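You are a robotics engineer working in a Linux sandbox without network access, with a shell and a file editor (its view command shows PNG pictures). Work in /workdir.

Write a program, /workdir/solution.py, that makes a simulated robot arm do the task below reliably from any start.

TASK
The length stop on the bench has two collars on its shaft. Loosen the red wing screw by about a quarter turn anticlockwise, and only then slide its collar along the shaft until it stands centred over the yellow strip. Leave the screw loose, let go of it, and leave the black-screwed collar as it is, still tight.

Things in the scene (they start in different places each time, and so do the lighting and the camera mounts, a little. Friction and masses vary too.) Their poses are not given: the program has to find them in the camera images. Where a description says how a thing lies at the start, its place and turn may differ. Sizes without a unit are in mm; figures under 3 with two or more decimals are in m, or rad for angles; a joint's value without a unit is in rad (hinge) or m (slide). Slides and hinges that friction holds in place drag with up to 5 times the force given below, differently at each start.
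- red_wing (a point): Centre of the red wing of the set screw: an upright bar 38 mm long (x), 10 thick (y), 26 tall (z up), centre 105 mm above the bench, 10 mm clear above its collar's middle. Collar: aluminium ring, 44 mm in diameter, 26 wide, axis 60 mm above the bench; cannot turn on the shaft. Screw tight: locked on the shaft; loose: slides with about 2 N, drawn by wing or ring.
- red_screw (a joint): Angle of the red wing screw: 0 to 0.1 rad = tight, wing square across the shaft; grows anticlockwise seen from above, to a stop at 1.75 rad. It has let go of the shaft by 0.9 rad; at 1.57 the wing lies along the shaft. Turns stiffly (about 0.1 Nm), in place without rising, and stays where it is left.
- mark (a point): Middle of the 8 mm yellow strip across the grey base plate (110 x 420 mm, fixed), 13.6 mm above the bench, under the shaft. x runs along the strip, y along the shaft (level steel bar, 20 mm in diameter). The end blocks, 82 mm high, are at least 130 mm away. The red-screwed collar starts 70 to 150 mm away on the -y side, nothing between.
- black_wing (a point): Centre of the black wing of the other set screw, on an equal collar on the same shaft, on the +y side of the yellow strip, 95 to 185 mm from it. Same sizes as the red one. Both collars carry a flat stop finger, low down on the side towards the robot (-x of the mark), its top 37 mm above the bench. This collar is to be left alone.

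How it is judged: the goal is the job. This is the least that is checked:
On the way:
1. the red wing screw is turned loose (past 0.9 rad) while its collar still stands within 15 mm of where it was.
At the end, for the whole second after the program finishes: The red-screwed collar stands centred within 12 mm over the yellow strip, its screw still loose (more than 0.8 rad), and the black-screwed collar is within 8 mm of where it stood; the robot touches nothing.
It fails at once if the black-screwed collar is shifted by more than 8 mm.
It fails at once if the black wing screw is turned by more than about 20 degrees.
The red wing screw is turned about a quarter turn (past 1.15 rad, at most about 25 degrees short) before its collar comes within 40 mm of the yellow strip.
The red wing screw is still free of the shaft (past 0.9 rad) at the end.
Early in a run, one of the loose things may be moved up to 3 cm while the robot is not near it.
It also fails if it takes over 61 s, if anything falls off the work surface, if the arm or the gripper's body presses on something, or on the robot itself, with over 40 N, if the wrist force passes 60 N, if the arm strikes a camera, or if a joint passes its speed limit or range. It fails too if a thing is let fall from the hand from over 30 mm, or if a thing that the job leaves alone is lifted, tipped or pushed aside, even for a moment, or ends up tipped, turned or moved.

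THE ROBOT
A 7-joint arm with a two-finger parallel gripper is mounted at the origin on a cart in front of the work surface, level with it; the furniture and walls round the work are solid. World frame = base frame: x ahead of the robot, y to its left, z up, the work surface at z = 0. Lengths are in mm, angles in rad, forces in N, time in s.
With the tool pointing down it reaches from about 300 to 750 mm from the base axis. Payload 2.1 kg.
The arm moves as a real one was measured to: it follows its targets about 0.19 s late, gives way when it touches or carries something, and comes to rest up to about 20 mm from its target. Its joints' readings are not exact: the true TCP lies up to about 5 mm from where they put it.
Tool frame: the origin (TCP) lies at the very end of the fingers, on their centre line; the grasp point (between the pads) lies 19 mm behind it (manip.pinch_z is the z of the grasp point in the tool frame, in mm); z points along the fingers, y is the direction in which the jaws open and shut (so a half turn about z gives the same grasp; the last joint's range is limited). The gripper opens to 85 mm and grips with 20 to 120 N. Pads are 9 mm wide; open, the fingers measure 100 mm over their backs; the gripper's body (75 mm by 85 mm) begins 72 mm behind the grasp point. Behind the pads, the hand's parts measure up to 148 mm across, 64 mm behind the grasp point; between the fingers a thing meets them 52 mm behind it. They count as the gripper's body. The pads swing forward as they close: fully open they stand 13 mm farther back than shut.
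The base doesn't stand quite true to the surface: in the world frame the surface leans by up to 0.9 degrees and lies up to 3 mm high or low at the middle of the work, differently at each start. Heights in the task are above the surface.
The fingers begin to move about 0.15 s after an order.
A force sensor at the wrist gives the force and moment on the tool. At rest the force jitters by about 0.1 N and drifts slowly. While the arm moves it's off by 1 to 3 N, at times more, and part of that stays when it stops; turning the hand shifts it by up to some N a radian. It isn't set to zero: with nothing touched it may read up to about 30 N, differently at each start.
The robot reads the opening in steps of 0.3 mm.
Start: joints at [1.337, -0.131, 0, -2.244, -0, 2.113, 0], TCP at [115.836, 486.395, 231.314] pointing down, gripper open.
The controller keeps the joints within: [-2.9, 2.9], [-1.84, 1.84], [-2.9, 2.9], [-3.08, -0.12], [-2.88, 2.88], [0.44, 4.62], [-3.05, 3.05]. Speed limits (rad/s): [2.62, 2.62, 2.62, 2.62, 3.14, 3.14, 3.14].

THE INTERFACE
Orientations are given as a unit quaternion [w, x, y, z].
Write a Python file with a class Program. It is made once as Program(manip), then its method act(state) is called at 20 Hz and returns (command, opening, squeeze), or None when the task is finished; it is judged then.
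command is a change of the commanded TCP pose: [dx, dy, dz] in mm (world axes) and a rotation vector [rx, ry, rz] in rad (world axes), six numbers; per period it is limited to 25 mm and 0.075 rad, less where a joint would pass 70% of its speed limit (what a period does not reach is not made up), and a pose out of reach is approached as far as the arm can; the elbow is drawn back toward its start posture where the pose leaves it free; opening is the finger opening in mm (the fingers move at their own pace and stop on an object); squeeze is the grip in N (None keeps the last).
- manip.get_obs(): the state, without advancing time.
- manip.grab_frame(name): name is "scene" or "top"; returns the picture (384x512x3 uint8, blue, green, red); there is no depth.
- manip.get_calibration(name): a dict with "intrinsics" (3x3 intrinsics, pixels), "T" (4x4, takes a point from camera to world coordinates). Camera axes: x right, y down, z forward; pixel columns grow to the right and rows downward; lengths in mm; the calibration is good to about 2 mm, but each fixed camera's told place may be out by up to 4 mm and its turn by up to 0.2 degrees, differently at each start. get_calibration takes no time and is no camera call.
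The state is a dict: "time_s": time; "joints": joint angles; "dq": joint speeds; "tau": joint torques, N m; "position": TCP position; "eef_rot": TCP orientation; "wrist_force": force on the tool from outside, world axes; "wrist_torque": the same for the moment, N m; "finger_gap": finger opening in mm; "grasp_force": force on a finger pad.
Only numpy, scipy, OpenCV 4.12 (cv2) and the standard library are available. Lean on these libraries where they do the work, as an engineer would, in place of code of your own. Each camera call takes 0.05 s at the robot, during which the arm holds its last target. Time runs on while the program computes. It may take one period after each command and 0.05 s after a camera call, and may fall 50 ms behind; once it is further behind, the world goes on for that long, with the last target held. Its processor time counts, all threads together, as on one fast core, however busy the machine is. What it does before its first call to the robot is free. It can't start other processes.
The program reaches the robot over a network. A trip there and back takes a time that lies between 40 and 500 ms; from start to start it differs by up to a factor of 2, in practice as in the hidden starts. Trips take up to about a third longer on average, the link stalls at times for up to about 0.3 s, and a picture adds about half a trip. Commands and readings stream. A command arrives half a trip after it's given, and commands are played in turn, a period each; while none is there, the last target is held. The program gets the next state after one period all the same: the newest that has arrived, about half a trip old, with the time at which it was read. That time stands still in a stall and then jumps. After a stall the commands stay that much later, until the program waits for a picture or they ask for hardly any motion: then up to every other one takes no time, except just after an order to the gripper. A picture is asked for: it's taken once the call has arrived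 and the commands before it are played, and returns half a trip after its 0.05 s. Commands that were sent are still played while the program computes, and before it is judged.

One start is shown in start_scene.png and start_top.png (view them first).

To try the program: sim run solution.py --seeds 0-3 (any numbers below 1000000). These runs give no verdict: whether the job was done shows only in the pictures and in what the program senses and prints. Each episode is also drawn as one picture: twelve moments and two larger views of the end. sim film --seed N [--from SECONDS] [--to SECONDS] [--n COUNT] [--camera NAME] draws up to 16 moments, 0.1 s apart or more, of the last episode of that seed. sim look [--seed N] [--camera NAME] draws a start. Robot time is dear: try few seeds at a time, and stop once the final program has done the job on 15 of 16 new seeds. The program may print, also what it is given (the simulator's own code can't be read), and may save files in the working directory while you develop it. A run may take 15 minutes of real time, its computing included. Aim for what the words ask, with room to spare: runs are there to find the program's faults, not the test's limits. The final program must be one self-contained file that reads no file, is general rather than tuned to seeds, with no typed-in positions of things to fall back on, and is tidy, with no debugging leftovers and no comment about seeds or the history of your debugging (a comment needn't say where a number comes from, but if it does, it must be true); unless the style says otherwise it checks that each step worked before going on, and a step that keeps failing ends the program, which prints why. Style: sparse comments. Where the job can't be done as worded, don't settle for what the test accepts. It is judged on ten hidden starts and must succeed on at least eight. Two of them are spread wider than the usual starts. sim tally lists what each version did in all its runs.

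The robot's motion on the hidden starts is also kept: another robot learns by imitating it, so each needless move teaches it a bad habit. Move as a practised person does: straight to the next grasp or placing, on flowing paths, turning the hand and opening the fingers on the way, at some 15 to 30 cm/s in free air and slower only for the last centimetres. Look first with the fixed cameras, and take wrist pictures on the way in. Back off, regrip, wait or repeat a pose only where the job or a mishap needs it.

View /workdir/start_scene.png

View /workdir/start_top.png

```bash
cd /workdir; ls -la; sim --help; sim run --help; sim look --help; sim film --help; nproc; python3 -V
```

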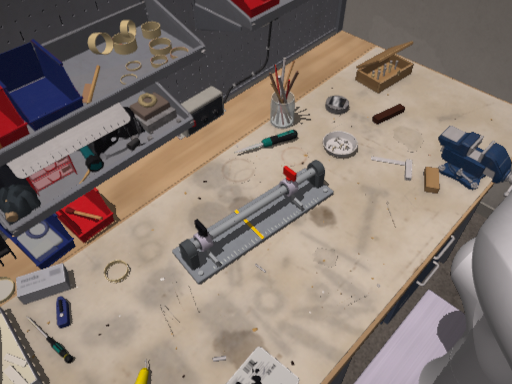

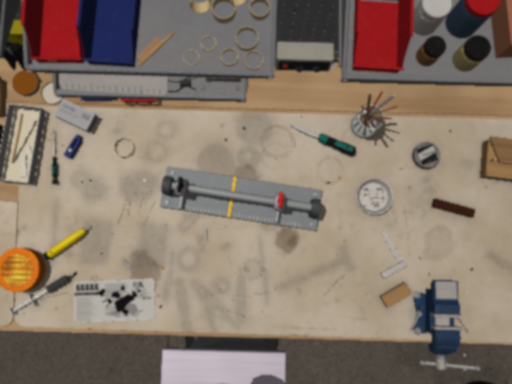

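```text
total 492
drwxr-xr-x  3 agent agent   4096 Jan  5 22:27 .
drwxr-xr-x 23 root  root    4096 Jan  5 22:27 ..
drwxr-xr-x  2 agent agent   4096 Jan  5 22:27 pics
-rw-r--r--  1 agent agent 270251 Jan  1  1970 start_scene.png
-rw-r--r--  1 agent agent 218670 Jan  1  1970 start_top.png
usage: sim [-h] {run,look,film,tally} ...

positional arguments:
  {run,look,film,tally}

options:
  -h, --help            show this help message and exit
usage: sim run [-h] [--seeds SEEDS] [--film] program

positional arguments:
  program

options:
  -h, --help     show this help message and exit
  --seeds SEEDS
  --film
usage: sim look [-h] [--seed SEED] [--camera CAMERA]

options:
  -h, --help       show this help message and exit
  --seed SEED
  --camera CAMERA
usage: sim film [-h] [--seed SEED] [--from START] [--to STOP] [--n N]
                [--camera CAMERA]

options:
  -h, --help       show this help message and exit
  --seed SEED
  --from START
  --to STOP
  --n N
  --camera CAMERA
4
Python 3.13.15
```

```bash
cd /workdir; mkdir -p data; cat > probe.py <<'E'
import numpy as np, cv2, pickle, time, os
class Program:
    def __init__(s, m): s.m=m
    def act(s, st):
        m=s.m
        d={n:(m.grab_frame(n), m.get_calibration(n)) for n in ('scene','top')}
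        d['st']=st
        k='%08d'%(abs(hash(d['top'][1]['T'].tobytes() if hasattr(d['top'][1]['T'],'tobytes') else str(d['top'][1]['T'])))%10**8)
        pickle.dump(d,open('data/%s.pkl'%k,'wb'))
        np.set_printoptions(precision=3,suppress=True)
        print(k, m.pinch_z, st, m.get_obs()['time_s'], d['scene'][1], d['top'][1], [a for a in dir(m) if a[0]!='_'])
        return None
E
time sim run probe.py --seeds 0-7; ls data pics
```

```text
seed 0: ran (2.07 s)
  peaks (forces smoothed over 0.04 s; joint_speed as a share of its limit): {'wrist_N': 0.04, 'joint_speed': 0.0}
  printed:
    55885558 -18.700000000000003 {'time_s': 0.0, 'joints': array([ 1.337, -0.125,  0.   , -2.243,  0.   ,  2.113,  0.   ]), 'dq': array([-0.001, -0.   , -0.001,  0.   ,  0.   ,  0.001,  0.   ]), 'tau': array([ -0.066, -27.595,  -0.175,  23.529,   0.68 ,   2.514,  -0.079]), 'position': array([115.775, 486.16 , 228.606]), 'eef_rot': array([ 0.002,  0.785,  0.62 , -0.002]), 'wrist_force': array([  3.532,   6.714, -11.242]), 'wrist_torque': array([ 0.175, -0.221, -0.079]), 'grasp_force': 0.0, 'finger_gap': 85.36500000000001} 0.6667 {'intrinsics': array([[446.586,   0.   , 253.664],
           [  0.   , 446.586, 191.137],
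           [  0.   ,   0.   ,   1.   ]]), 'T': array([[ -0.758,  -0.49 ,   0.43 ,  95.296],
           [ -0.652,   0.592,  -0.474, 414.477],
           [ -0.022,  -0.64 ,  -0.768, 874.633],
           [  0.   ,   0.   ,   0.   ,   1.   ]])} {'intrinsics': array([[525.913,   0.   , 249.9  ],
           [  0.   , 525.913, 189.101],
           [  0.   ,   0.   ,   1.   ]]), 'T': array([[   0.004,   -0.99 ,    0.14 ,  378.032],
           [  -1.   ,   -0.003,    0.007,  -44.61 ],
           [  -0.006,   -0.14 ,   -0.99 , 1399.793],
           [   0.   ,    0.   ,    0.   ,    1.   ]])} ['IKError', 'get_calibration', 'get_obs', 'grab_frame', 'pinch_z']
seed 1: ran (2.27 s)
  peaks (forces smoothed over 0.04 s; joint_speed as a share of its limit): {'wrist_N': 0.05, 'joint_speed': 0.0}
  printed:
    21064419 -18.700000000000003 {'time_s': 0.0, 'joints': array([ 1.337, -0.125,  0.   , -2.243,  0.   ,  2.113, -0.   ]), 'dq': array([-0.001,  0.001,  0.001,  0.001,  0.001,  0.   ,  0.   ]), 'tau': array([ -0.331, -27.276,  -0.469,  23.633,   0.686,   2.542,  -0.08 ]), 'position': array([115.777, 486.162, 228.587]), 'eef_rot': array([ 0.002,  0.785,  0.62 , -0.002]), 'wrist_force': array([ 0.979, -6.454, -2.9  ]), 'wrist_torque': array([-0.073,  0.012, -0.066]), 'grasp_force': 0.0, 'finger_gap': 85.36500000000001} 0.825 {'intrinsics': array([[446.586,   0.   , 253.664],
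           [  0.   , 446.586, 191.137],
           [  0.   ,   0.   ,   1.   ]]), 'T': array([[ -0.719,  -0.537,   0.442, 121.243],
           [ -0.695,   0.549,  -0.463, 440.282],
           [  0.006,  -0.64 ,  -0.768, 877.398],
           [  0.   ,   0.   ,   0.   ,   1.   ]])} {'intrinsics': array([[525.913,   0.   , 249.9  ],
           [  0.   , 525.913, 189.101],
           [  0.   ,   0.   ,   1.   ]]), 'T': array([[  -0.019,   -0.994,    0.104,  397.245],
           [  -1.   ,    0.018,   -0.009,  -43.223],
           [   0.007,   -0.104,   -0.995, 1395.98 ],
           [   0.   ,    0.   ,    0.   ,    1.   ]])} ['IKError', 'get_calibration', 'get_obs', 'grab_frame', 'pinch_z']
seed 2: ran (2.18 s)
  peaks (forces smoothed over 0.04 s; joint_speed as a share of its limit): {'wrist_N': 0.04, 'joint_speed': 0.0}
  printed:
    82530167 -18.700000000000003 {'time_s': 0.0, 'joints': array([ 1.337, -0.125,  0.   , -2.243, -0.   ,  2.113,  0.   ]), 'dq': array([ 0.001,  0.001,  0.001, -0.   ,  0.001,  0.   , -0.   ]), 'tau': array([ -0.002, -27.665,  -0.11 ,  23.507,   0.682,   2.508,  -0.087]), 'position': array([115.771, 486.172, 228.606]), 'eef_rot': array([ 0.002,  0.785,  0.62 , -0.002]), 'wrist_force': array([-0.265, -2.416, -9.662]), 'wrist_torque': array([ 0.069,  0.142, -0.039]), 'grasp_force': 0.0, 'finger_gap': 85.36500000000001} 0.7417 {'intrinsics': array([[446.586,   0.   , 253.664],
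           [  0.   , 446.586, 191.137],
           [  0.   ,   0.   ,   1.   ]]), 'T': array([[ -0.729,  -0.523,   0.442,  88.721],
           [ -0.685,   0.564,  -0.462, 410.694],
           [ -0.008,  -0.639,  -0.769, 881.531],
           [  0.   ,   0.   ,   0.   ,   1.   ]])} {'intrinsics': array([[525.913,   0.   , 249.9  ],
           [  0.   , 525.913, 189.101],
           [  0.   ,   0.   ,   1.   ]]), 'T': array([[  -0.029,   -0.99 ,    0.138,  360.688],
           [  -0.999,    0.031,    0.013,  -65.717],
           [  -0.017,   -0.138,   -0.99 , 1419.536],
           [   0.   ,    0.   ,    0.   ,    1.   ]])} ['IKError', 'get_calibration', 'get_obs', 'grab_frame', 'pinch_z']
seed 3: ran (2.14 s)
  peaks (forces smoothed over 0.04 s; joint_speed as a share of its limit): {'wrist_N': 0.05, 'joint_speed': 0.0}
  printed:
    17186191 -18.700000000000003 {'time_s': 0.0, 'joints': array([ 1.337, -0.125, -0.   , -2.243,  0.   ,  2.113,  0.   ]), 'dq': array([ 0.   ,  0.001, -0.   , -0.   ,  0.   , -0.   , -0.   ]), 'tau': array([  0.357, -27.579,   0.285,  23.525,   0.69 ,   2.518,  -0.078]), 'position': array([115.775, 486.165, 228.602]), 'eef_rot': array([ 0.002,  0.785,  0.62 , -0.002]), 'wrist_force': array([3.185, 0.029, 0.379]), 'wrist_torque': array([ 0.001, -0.045, -0.027]), 'grasp_force': 0.0, 'finger_gap': 85.36500000000001} 0.7167 {'intrinsics': array([[446.586,   0.   , 253.664],
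           [  0.   , 446.586, 191.137],
           [  0.   ,   0.   ,   1.   ]]), 'T': array([[ -0.711,  -0.537,   0.454,  86.864],
           [ -0.703,   0.542,  -0.461, 427.281],
           [  0.002,  -0.647,  -0.763, 875.478],
           [  0.   ,   0.   ,   0.   ,   1.   ]])} {'intrinsics': array([[525.913,   0.   , 249.9  ],
           [  0.   , 525.913, 189.101],
           [  0.   ,   0.   ,   1.   ]]), 'T': array([[  -0.012,   -0.99 ,    0.138,  358.871],
           [  -1.   ,    0.014,    0.008,  -57.592],
           [  -0.01 ,   -0.138,   -0.99 , 1410.934],
           [   0.   ,    0.   ,    0.   ,    1.   ]])} ['IKError', 'get_calibration', 'get_obs', 'grab_frame', 'pinch_z']
seed 4: ran (2.3 s)
  peaks (forces smoothed over 0.04 s; joint_speed as a share of its limit): {'wrist_N': 0.05, 'joint_speed': 0.0}
  printed:
    45475815 -18.700000000000003 {'time_s': 0.0, 'joints': array([ 1.337, -0.125,  0.   , -2.243,  0.   ,  2.113, -0.   ]), 'dq': array([-0.   , -0.001, -0.001, -0.001,  0.   , -0.001,  0.   ]), 'tau': array([ -0.225, -27.265,  -0.363,  23.634,   0.681,   2.551,  -0.089]), 'position': array([115.775, 486.168, 228.594]), 'eef_rot': array([ 0.002,  0.785,  0.62 , -0.002]), 'wrist_force': array([-7.975, -0.705, -2.391]), 'wrist_torque': array([ 0.012,  0.247, -0.081]), 'grasp_force': 0.0, 'finger_gap': 85.36500000000001} 0.85 {'intrinsics': array([[446.586,   0.   , 253.664],
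           [  0.   , 446.586, 191.137],
           [  0.   ,   0.   ,   1.   ]]), 'T': array([[ -0.733,  -0.53 ,   0.427, 114.548],
           [ -0.68 ,   0.559,  -0.475, 444.862],
           [  0.013,  -0.638,  -0.77 , 897.939],
           [  0.   ,   0.   ,   0.   ,   1.   ]])} {'intrinsics': array([[525.913,   0.   , 249.9  ],
           [  0.   , 525.913, 189.101],
           [  0.   ,   0.   ,   1.   ]]), 'T': array([[  -0.031,   -0.991,    0.134,  393.976],
           [  -0.999,    0.03 ,   -0.012,  -42.184],
           [   0.008,   -0.134,   -0.991, 1395.966],
           [   0.   ,    0.   ,    0.   ,    1.   ]])} ['IKError', 'get_calibration', 'get_obs', 'grab_frame', 'pinch_z']
seed 5: ran (2.06 s)
  peaks (forces smoothed over 0.04 s; joint_speed as a share of its limit): {'wrist_N': 0.09, 'joint_speed': 0.0}
  printed:
    02631675 -18.700000000000003 {'time_s': 0.0, 'joints': array([ 1.337, -0.125,  0.   , -2.243,  0.   ,  2.113, -0.   ]), 'dq': array([-0.   , -0.001, -0.   , -0.001, -0.   , -0.001,  0.   ]), 'tau': array([ -0.086, -27.718,  -0.202,  23.482,   0.675,   2.503,  -0.076]), 'position': array([115.772, 486.156, 228.603]), 'eef_rot': array([ 0.002,  0.785,  0.62 , -0.002]), 'wrist_force': array([ 1.505, -7.886, -1.553]), 'wrist_torque': array([-0.456, -0.15 ,  0.331]), 'grasp_force': 0.0, 'finger_gap': 85.36500000000001} 0.6417 {'intrinsics': array([[446.586,   0.   , 253.664],
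           [  0.   , 446.586, 191.137],
           [  0.   ,   0.   ,   1.   ]]), 'T': array([[ -0.723,  -0.51 ,   0.466, 101.258],
           [ -0.691,   0.55 ,  -0.469, 436.91 ],
           [ -0.017,  -0.662,  -0.75 , 875.637],
           [  0.   ,   0.   ,   0.   ,   1.   ]])} {'intrinsics': array([[525.913,   0.   , 249.9  ],
           [  0.   , 525.913, 189.101],
           [  0.   ,   0.   ,   1.   ]]), 'T': array([[  -0.018,   -0.989,    0.147,  355.887],
           [  -1.   ,    0.02 ,    0.009,  -63.635],
           [  -0.012,   -0.147,   -0.989, 1420.114],
           [   0.   ,    0.   ,    0.   ,    1.   ]])} ['IKError', 'get_calibration', 'get_obs', 'grab_frame', 'pinch_z']
seed 6: ran (1.98 s)
  peaks (forces smoothed over 0.04 s; joint_speed as a share of its limit): {'wrist_N': 0.06, 'joint_speed': 0.0}
  printed:
    19128813 -18.700000000000003 {'time_s': 0.0, 'joints': array([ 1.337, -0.125,  0.   , -2.243, -0.   ,  2.113, -0.   ]), 'dq': array([ 0.   , -0.001, -0.   , -0.   ,  0.   , -0.   ,  0.   ]), 'tau': array([ -0.297, -27.376,  -0.442,  23.595,   0.673,   2.536,  -0.084]), 'position': array([115.788, 486.165, 228.6  ]), 'eef_rot': array([ 0.002,  0.785,  0.62 , -0.002]), 'wrist_force': array([-3.474,  8.959,  0.991]), 'wrist_torque': array([0.241, 0.083, 0.097]), 'grasp_force': 0.0, 'finger_gap': 85.36500000000001} 0.5833 {'intrinsics': array([[446.586,   0.   , 253.664],
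           [  0.   , 446.586, 191.137],
           [  0.   ,   0.   ,   1.   ]]), 'T': array([[ -0.748,  -0.505,   0.431, 121.932],
           [ -0.664,   0.577,  -0.476, 445.608],
           [ -0.008,  -0.642,  -0.767, 901.911],
           [  0.   ,   0.   ,   0.   ,   1.   ]])} {'intrinsics': array([[525.913,   0.   , 249.9  ],
           [  0.   , 525.913, 189.101],
           [  0.   ,   0.   ,   1.   ]]), 'T': array([[   0.023,   -0.992,    0.122,  379.364],
           [  -1.   ,   -0.022,    0.008,  -68.259],
           [  -0.005,   -0.122,   -0.992, 1424.744],
           [   0.   ,    0.   ,    0.   ,    1.   ]])} ['IKError', 'get_calibration', 'get_obs', 'grab_frame', 'pinch_z']
seed 7: ran (2.34 s)
  peaks (forces smoothed over 0.04 s; joint_speed as a share of its limit): {'wrist_N': 0.03, 'joint_speed': 0.0}
  printed:
    85110700 -18.700000000000003 {'time_s': 0.0, 'joints': array([ 1.337, -0.125,  0.   , -2.243,  0.   ,  2.113, -0.   ]), 'dq': array([ 0.   ,  0.   ,  0.   , -0.001,  0.   ,  0.   ,  0.   ]), 'tau': array([  0.116, -27.741,   0.002,  23.491,   0.679,   2.494,  -0.078]), 'position': array([115.779, 486.151, 228.595]), 'eef_rot': array([ 0.002,  0.785,  0.62 , -0.002]), 'wrist_force': array([ 1.888, -6.288,  0.687]), 'wrist_torque': array([-0.14 , -0.036,  0.025]), 'grasp_force': 0.0, 'finger_gap': 85.36500000000001} 0.8917 {'intrinsics': array([[446.586,   0.   , 253.664],
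           [  0.   , 446.586, 191.137],
           [  0.   ,   0.   ,   1.   ]]), 'T': array([[ -0.723,  -0.501,   0.475,  75.571],
           [ -0.69 ,   0.547,  -0.474, 416.203],
           [ -0.022,  -0.671,  -0.741, 869.962],
           [  0.   ,   0.   ,   0.   ,   1.   ]])} {'intrinsics': array([[525.913,   0.   , 249.9  ],
           [  0.   , 525.913, 189.101],
           [  0.   ,   0.   ,   1.   ]]), 'T': array([[  -0.017,   -0.992,    0.129,  371.967],
           [  -1.   ,    0.015,   -0.015,  -51.323],
           [   0.013,   -0.129,   -0.992, 1390.542],
           [   0.   ,    0.   ,    0.   ,    1.   ]])} ['IKError', 'get_calibration', 'get_obs', 'grab_frame', 'pinch_z']
8 run
data:
02631675.pkl
17186191.pkl
19128813.pkl
21064419.pkl
45475815.pkl
55885558.pkl
82530167.pkl
85110700.pkl

pics:

real	0m16.901s
user	0m0.028s
sys	0m0.003s
```

```bash
cd /workdir; cat > view.py <<'E'
import numpy as np, cv2, pickle, glob, os, sys
fs=sorted(glob.glob('data/*.pkl'),key=os.path.getmtime)[:8]
def proj(c,p):
    q=np.linalg.inv(c['T'])@np.r_[p,1]; q=c['intrinsics']@q[:3]; return q[:2]/q[2]
for n in ('scene','top'):
    t=[]
    for f in fs:
        d=pickle.load(open(f,'rb')); im,c=d[n]
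        u=proj(c,[560,0,50])
        t.append(cv2.resize(cv2.getRectSubPix(im,(260,170),tuple(map(float,u))),None,fx=3,fy=3,interpolation=cv2.INTER_CUBIC))
    cv2.imwrite(f'm_{n}.png',np.vstack([np.hstack(t[i:i+2]) for i in range(0,8,2)]))
E
python3 view.py
```

View /workdir/m_scene.png

View /workdir/m_top.png

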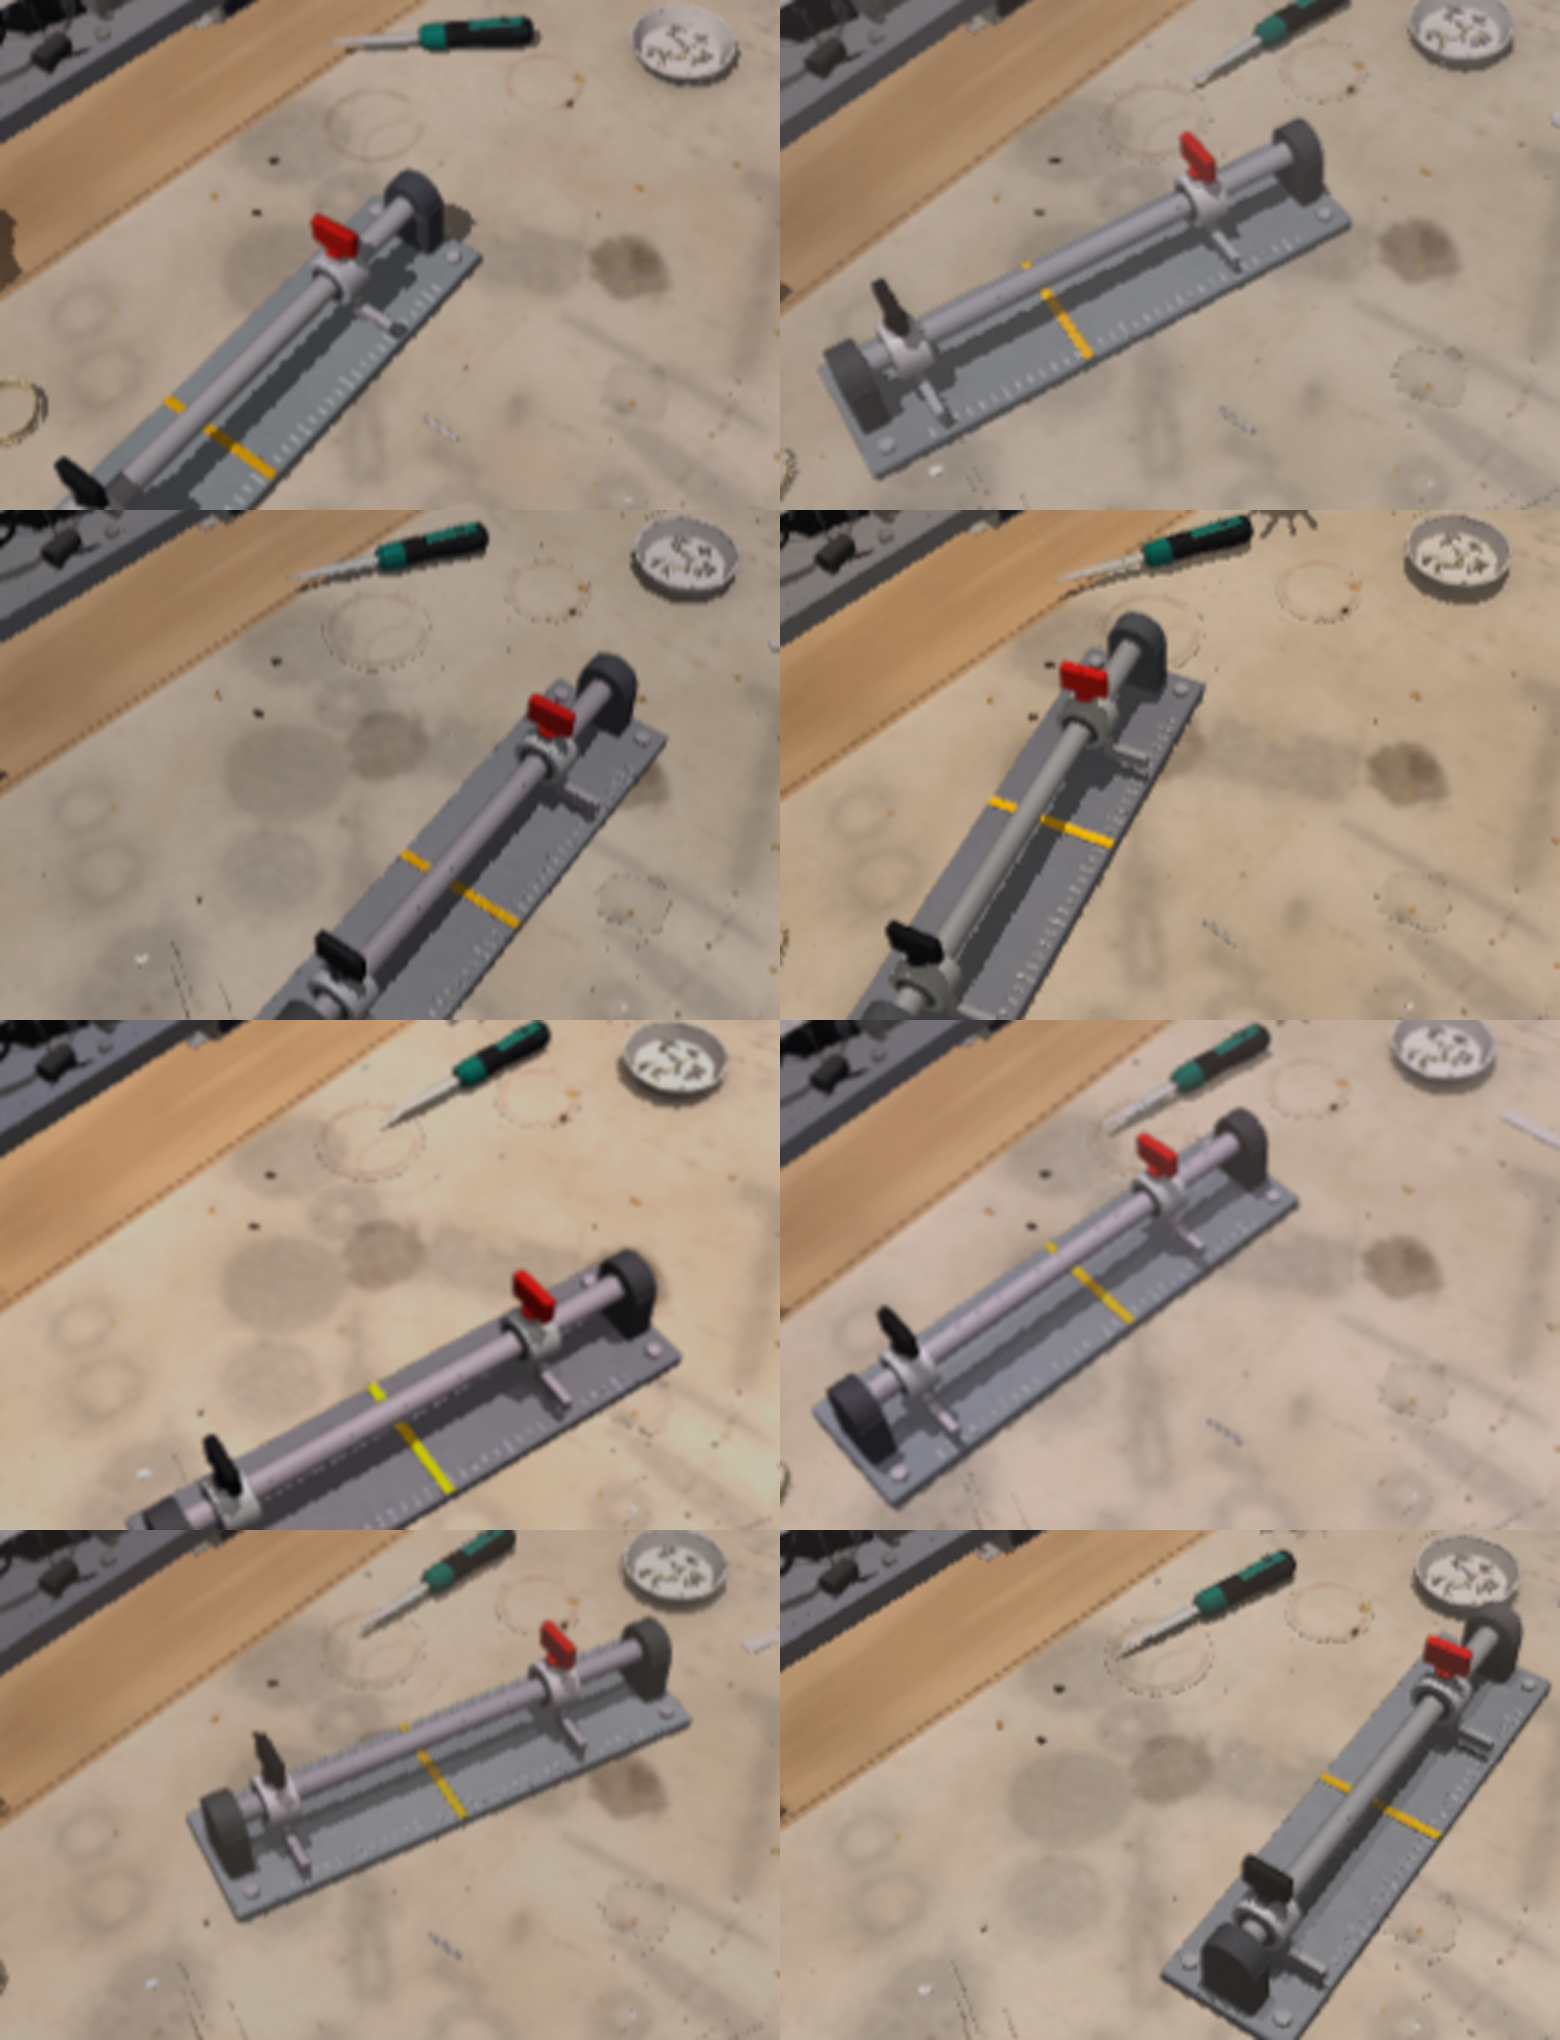

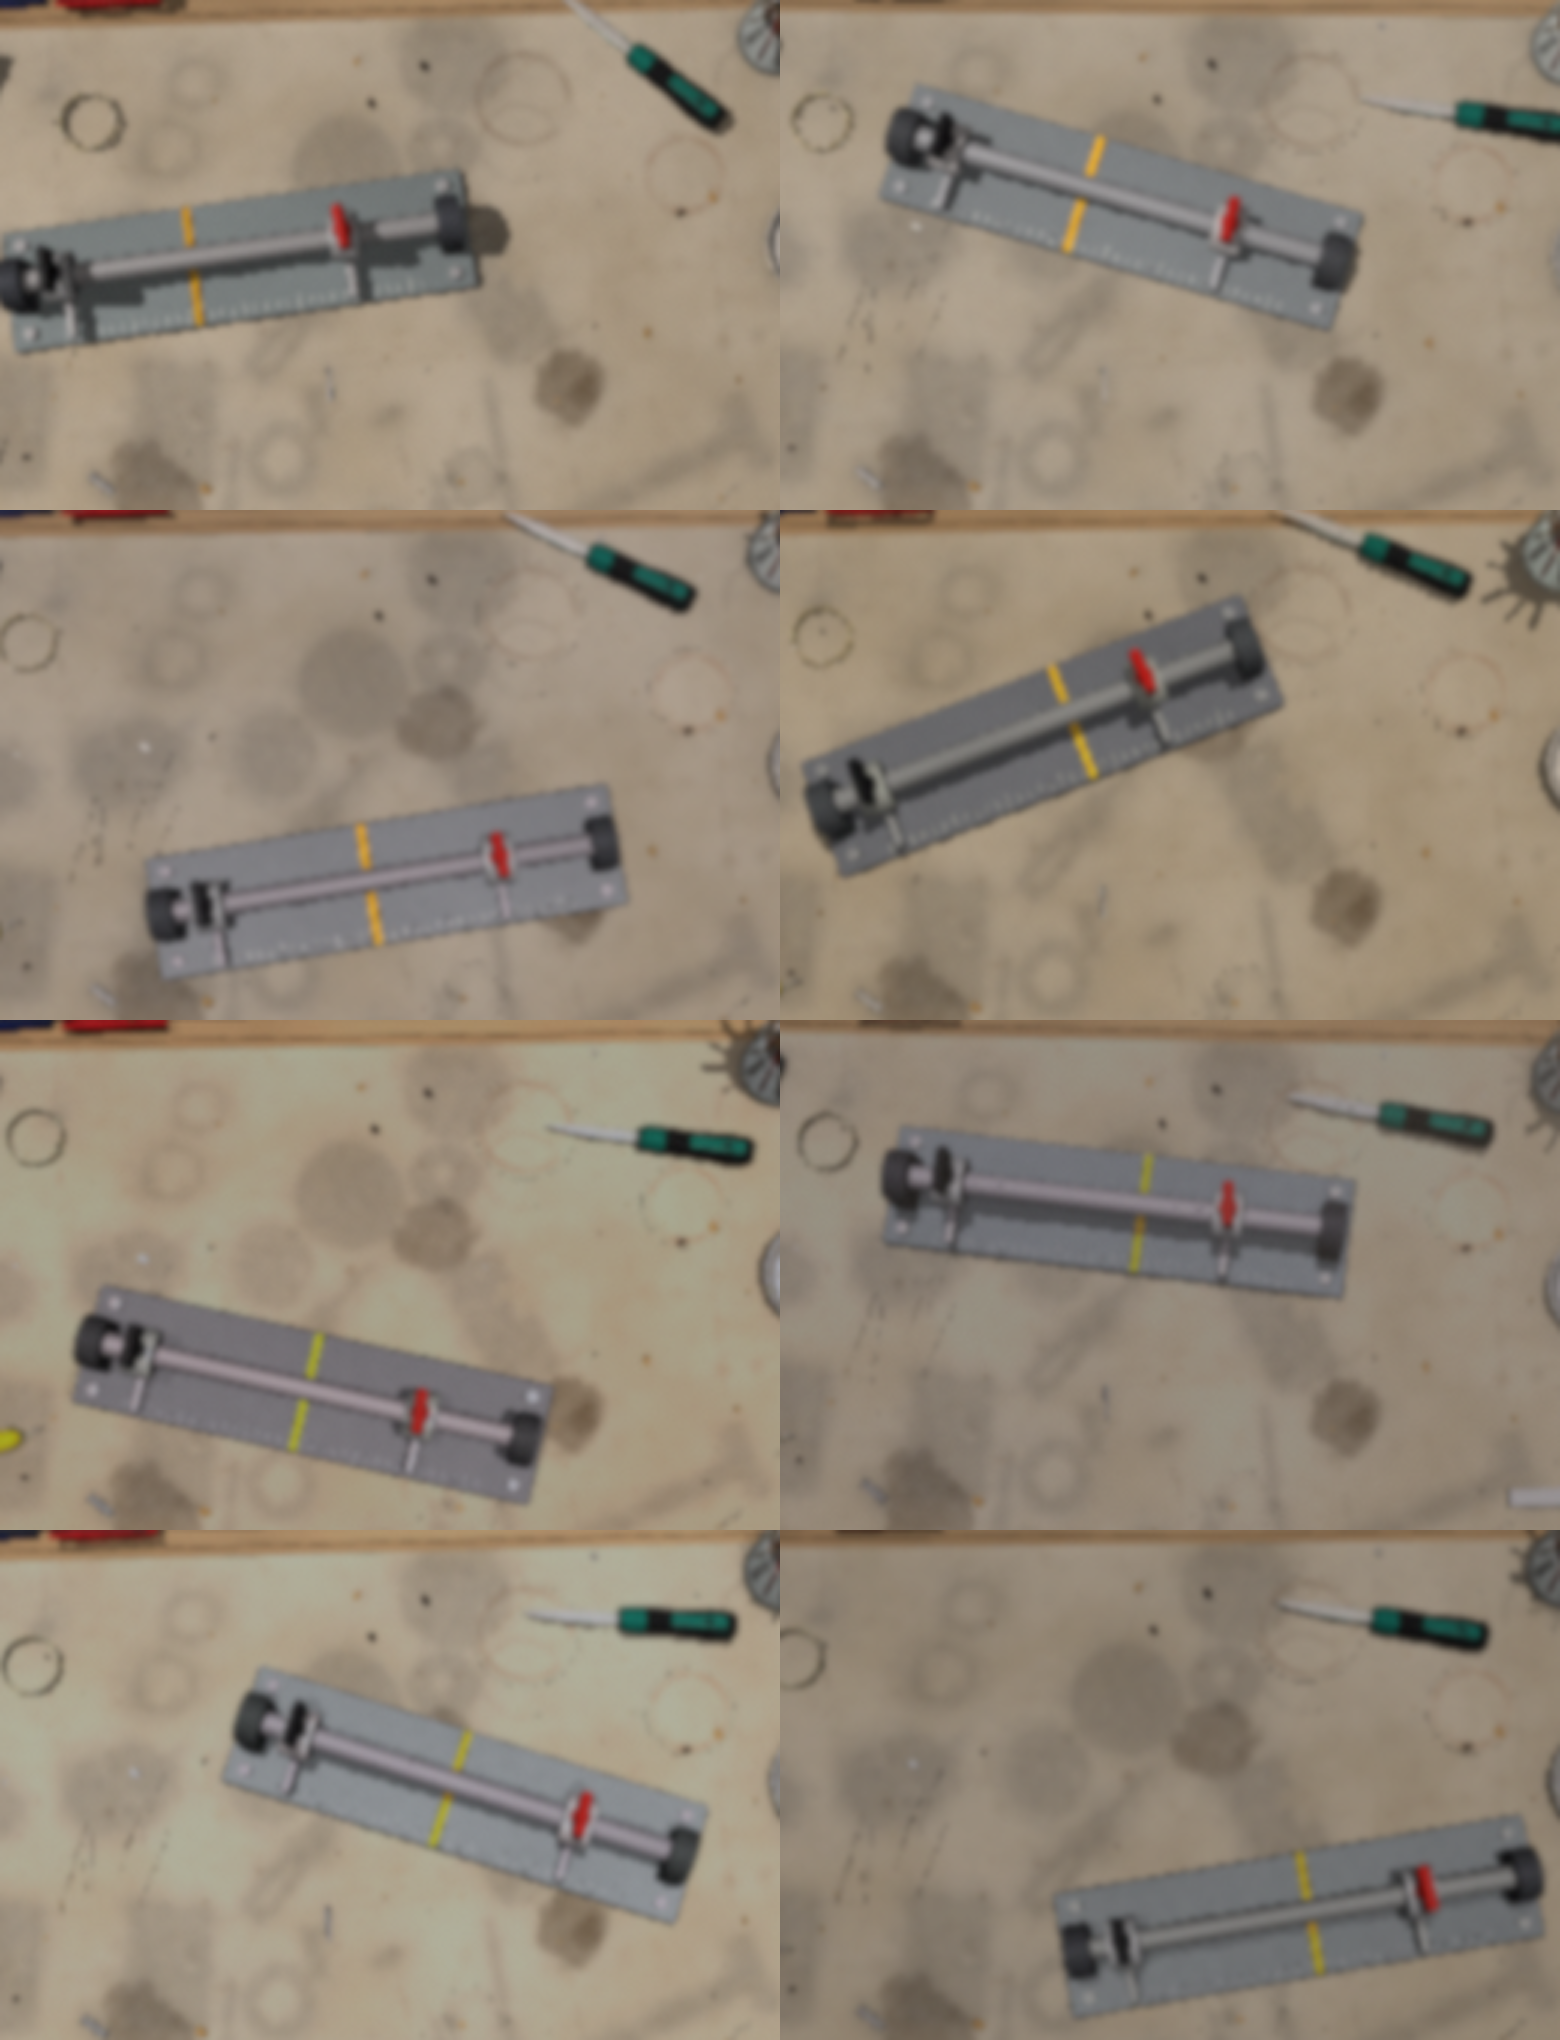

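```bash
cd /workdir; cat > view2.py <<'E'
import numpy as np, cv2, pickle, glob, os, sys
fs=sorted(glob.glob('data/*.pkl'),key=os.path.getmtime)[:8]
def proj(c,p):
    q=np.linalg.inv(c['T'])@np.r_[p,1]; q=c['intrinsics']@q[:3]; return q[:2]/q[2]
rows=[]
for n in ('scene','top'):
    t=[];t2=[]
    for f in fs:
        d=pickle.load(open(f,'rb')); im,c=d[n]
        b,g,r=im.astype(float).transpose(2,0,1); red=(r-np.maximum(g,b))/(r+20)
        _,l,s,ce=cv2.connectedComponentsWithStats((red>.4).astype('u1'))
        u=proj(c,[560,-100,105]); u=ce[1:][np.argmin(np.linalg.norm(ce[1:]-u,axis=1))].round()
        t.append(cv2.resize(cv2.getRectSubPix(im,(31,31),tuple(map(float,u))),None,fx=7,fy=7,interpolation=0))
        t2.append(cv2.cvtColor(cv2.resize(cv2.getRectSubPix((red.clip(0,1)*255).astype('u1'),(31,31),tuple(map(float,u))),None,fx=7,fy=7,interpolation=0),8))
    rows+=[np.hstack(t),np.hstack(t2)]
cv2.imwrite('m.png',np.vstack(rows))
E
python3 view2.py
```

View /workdir/m.png

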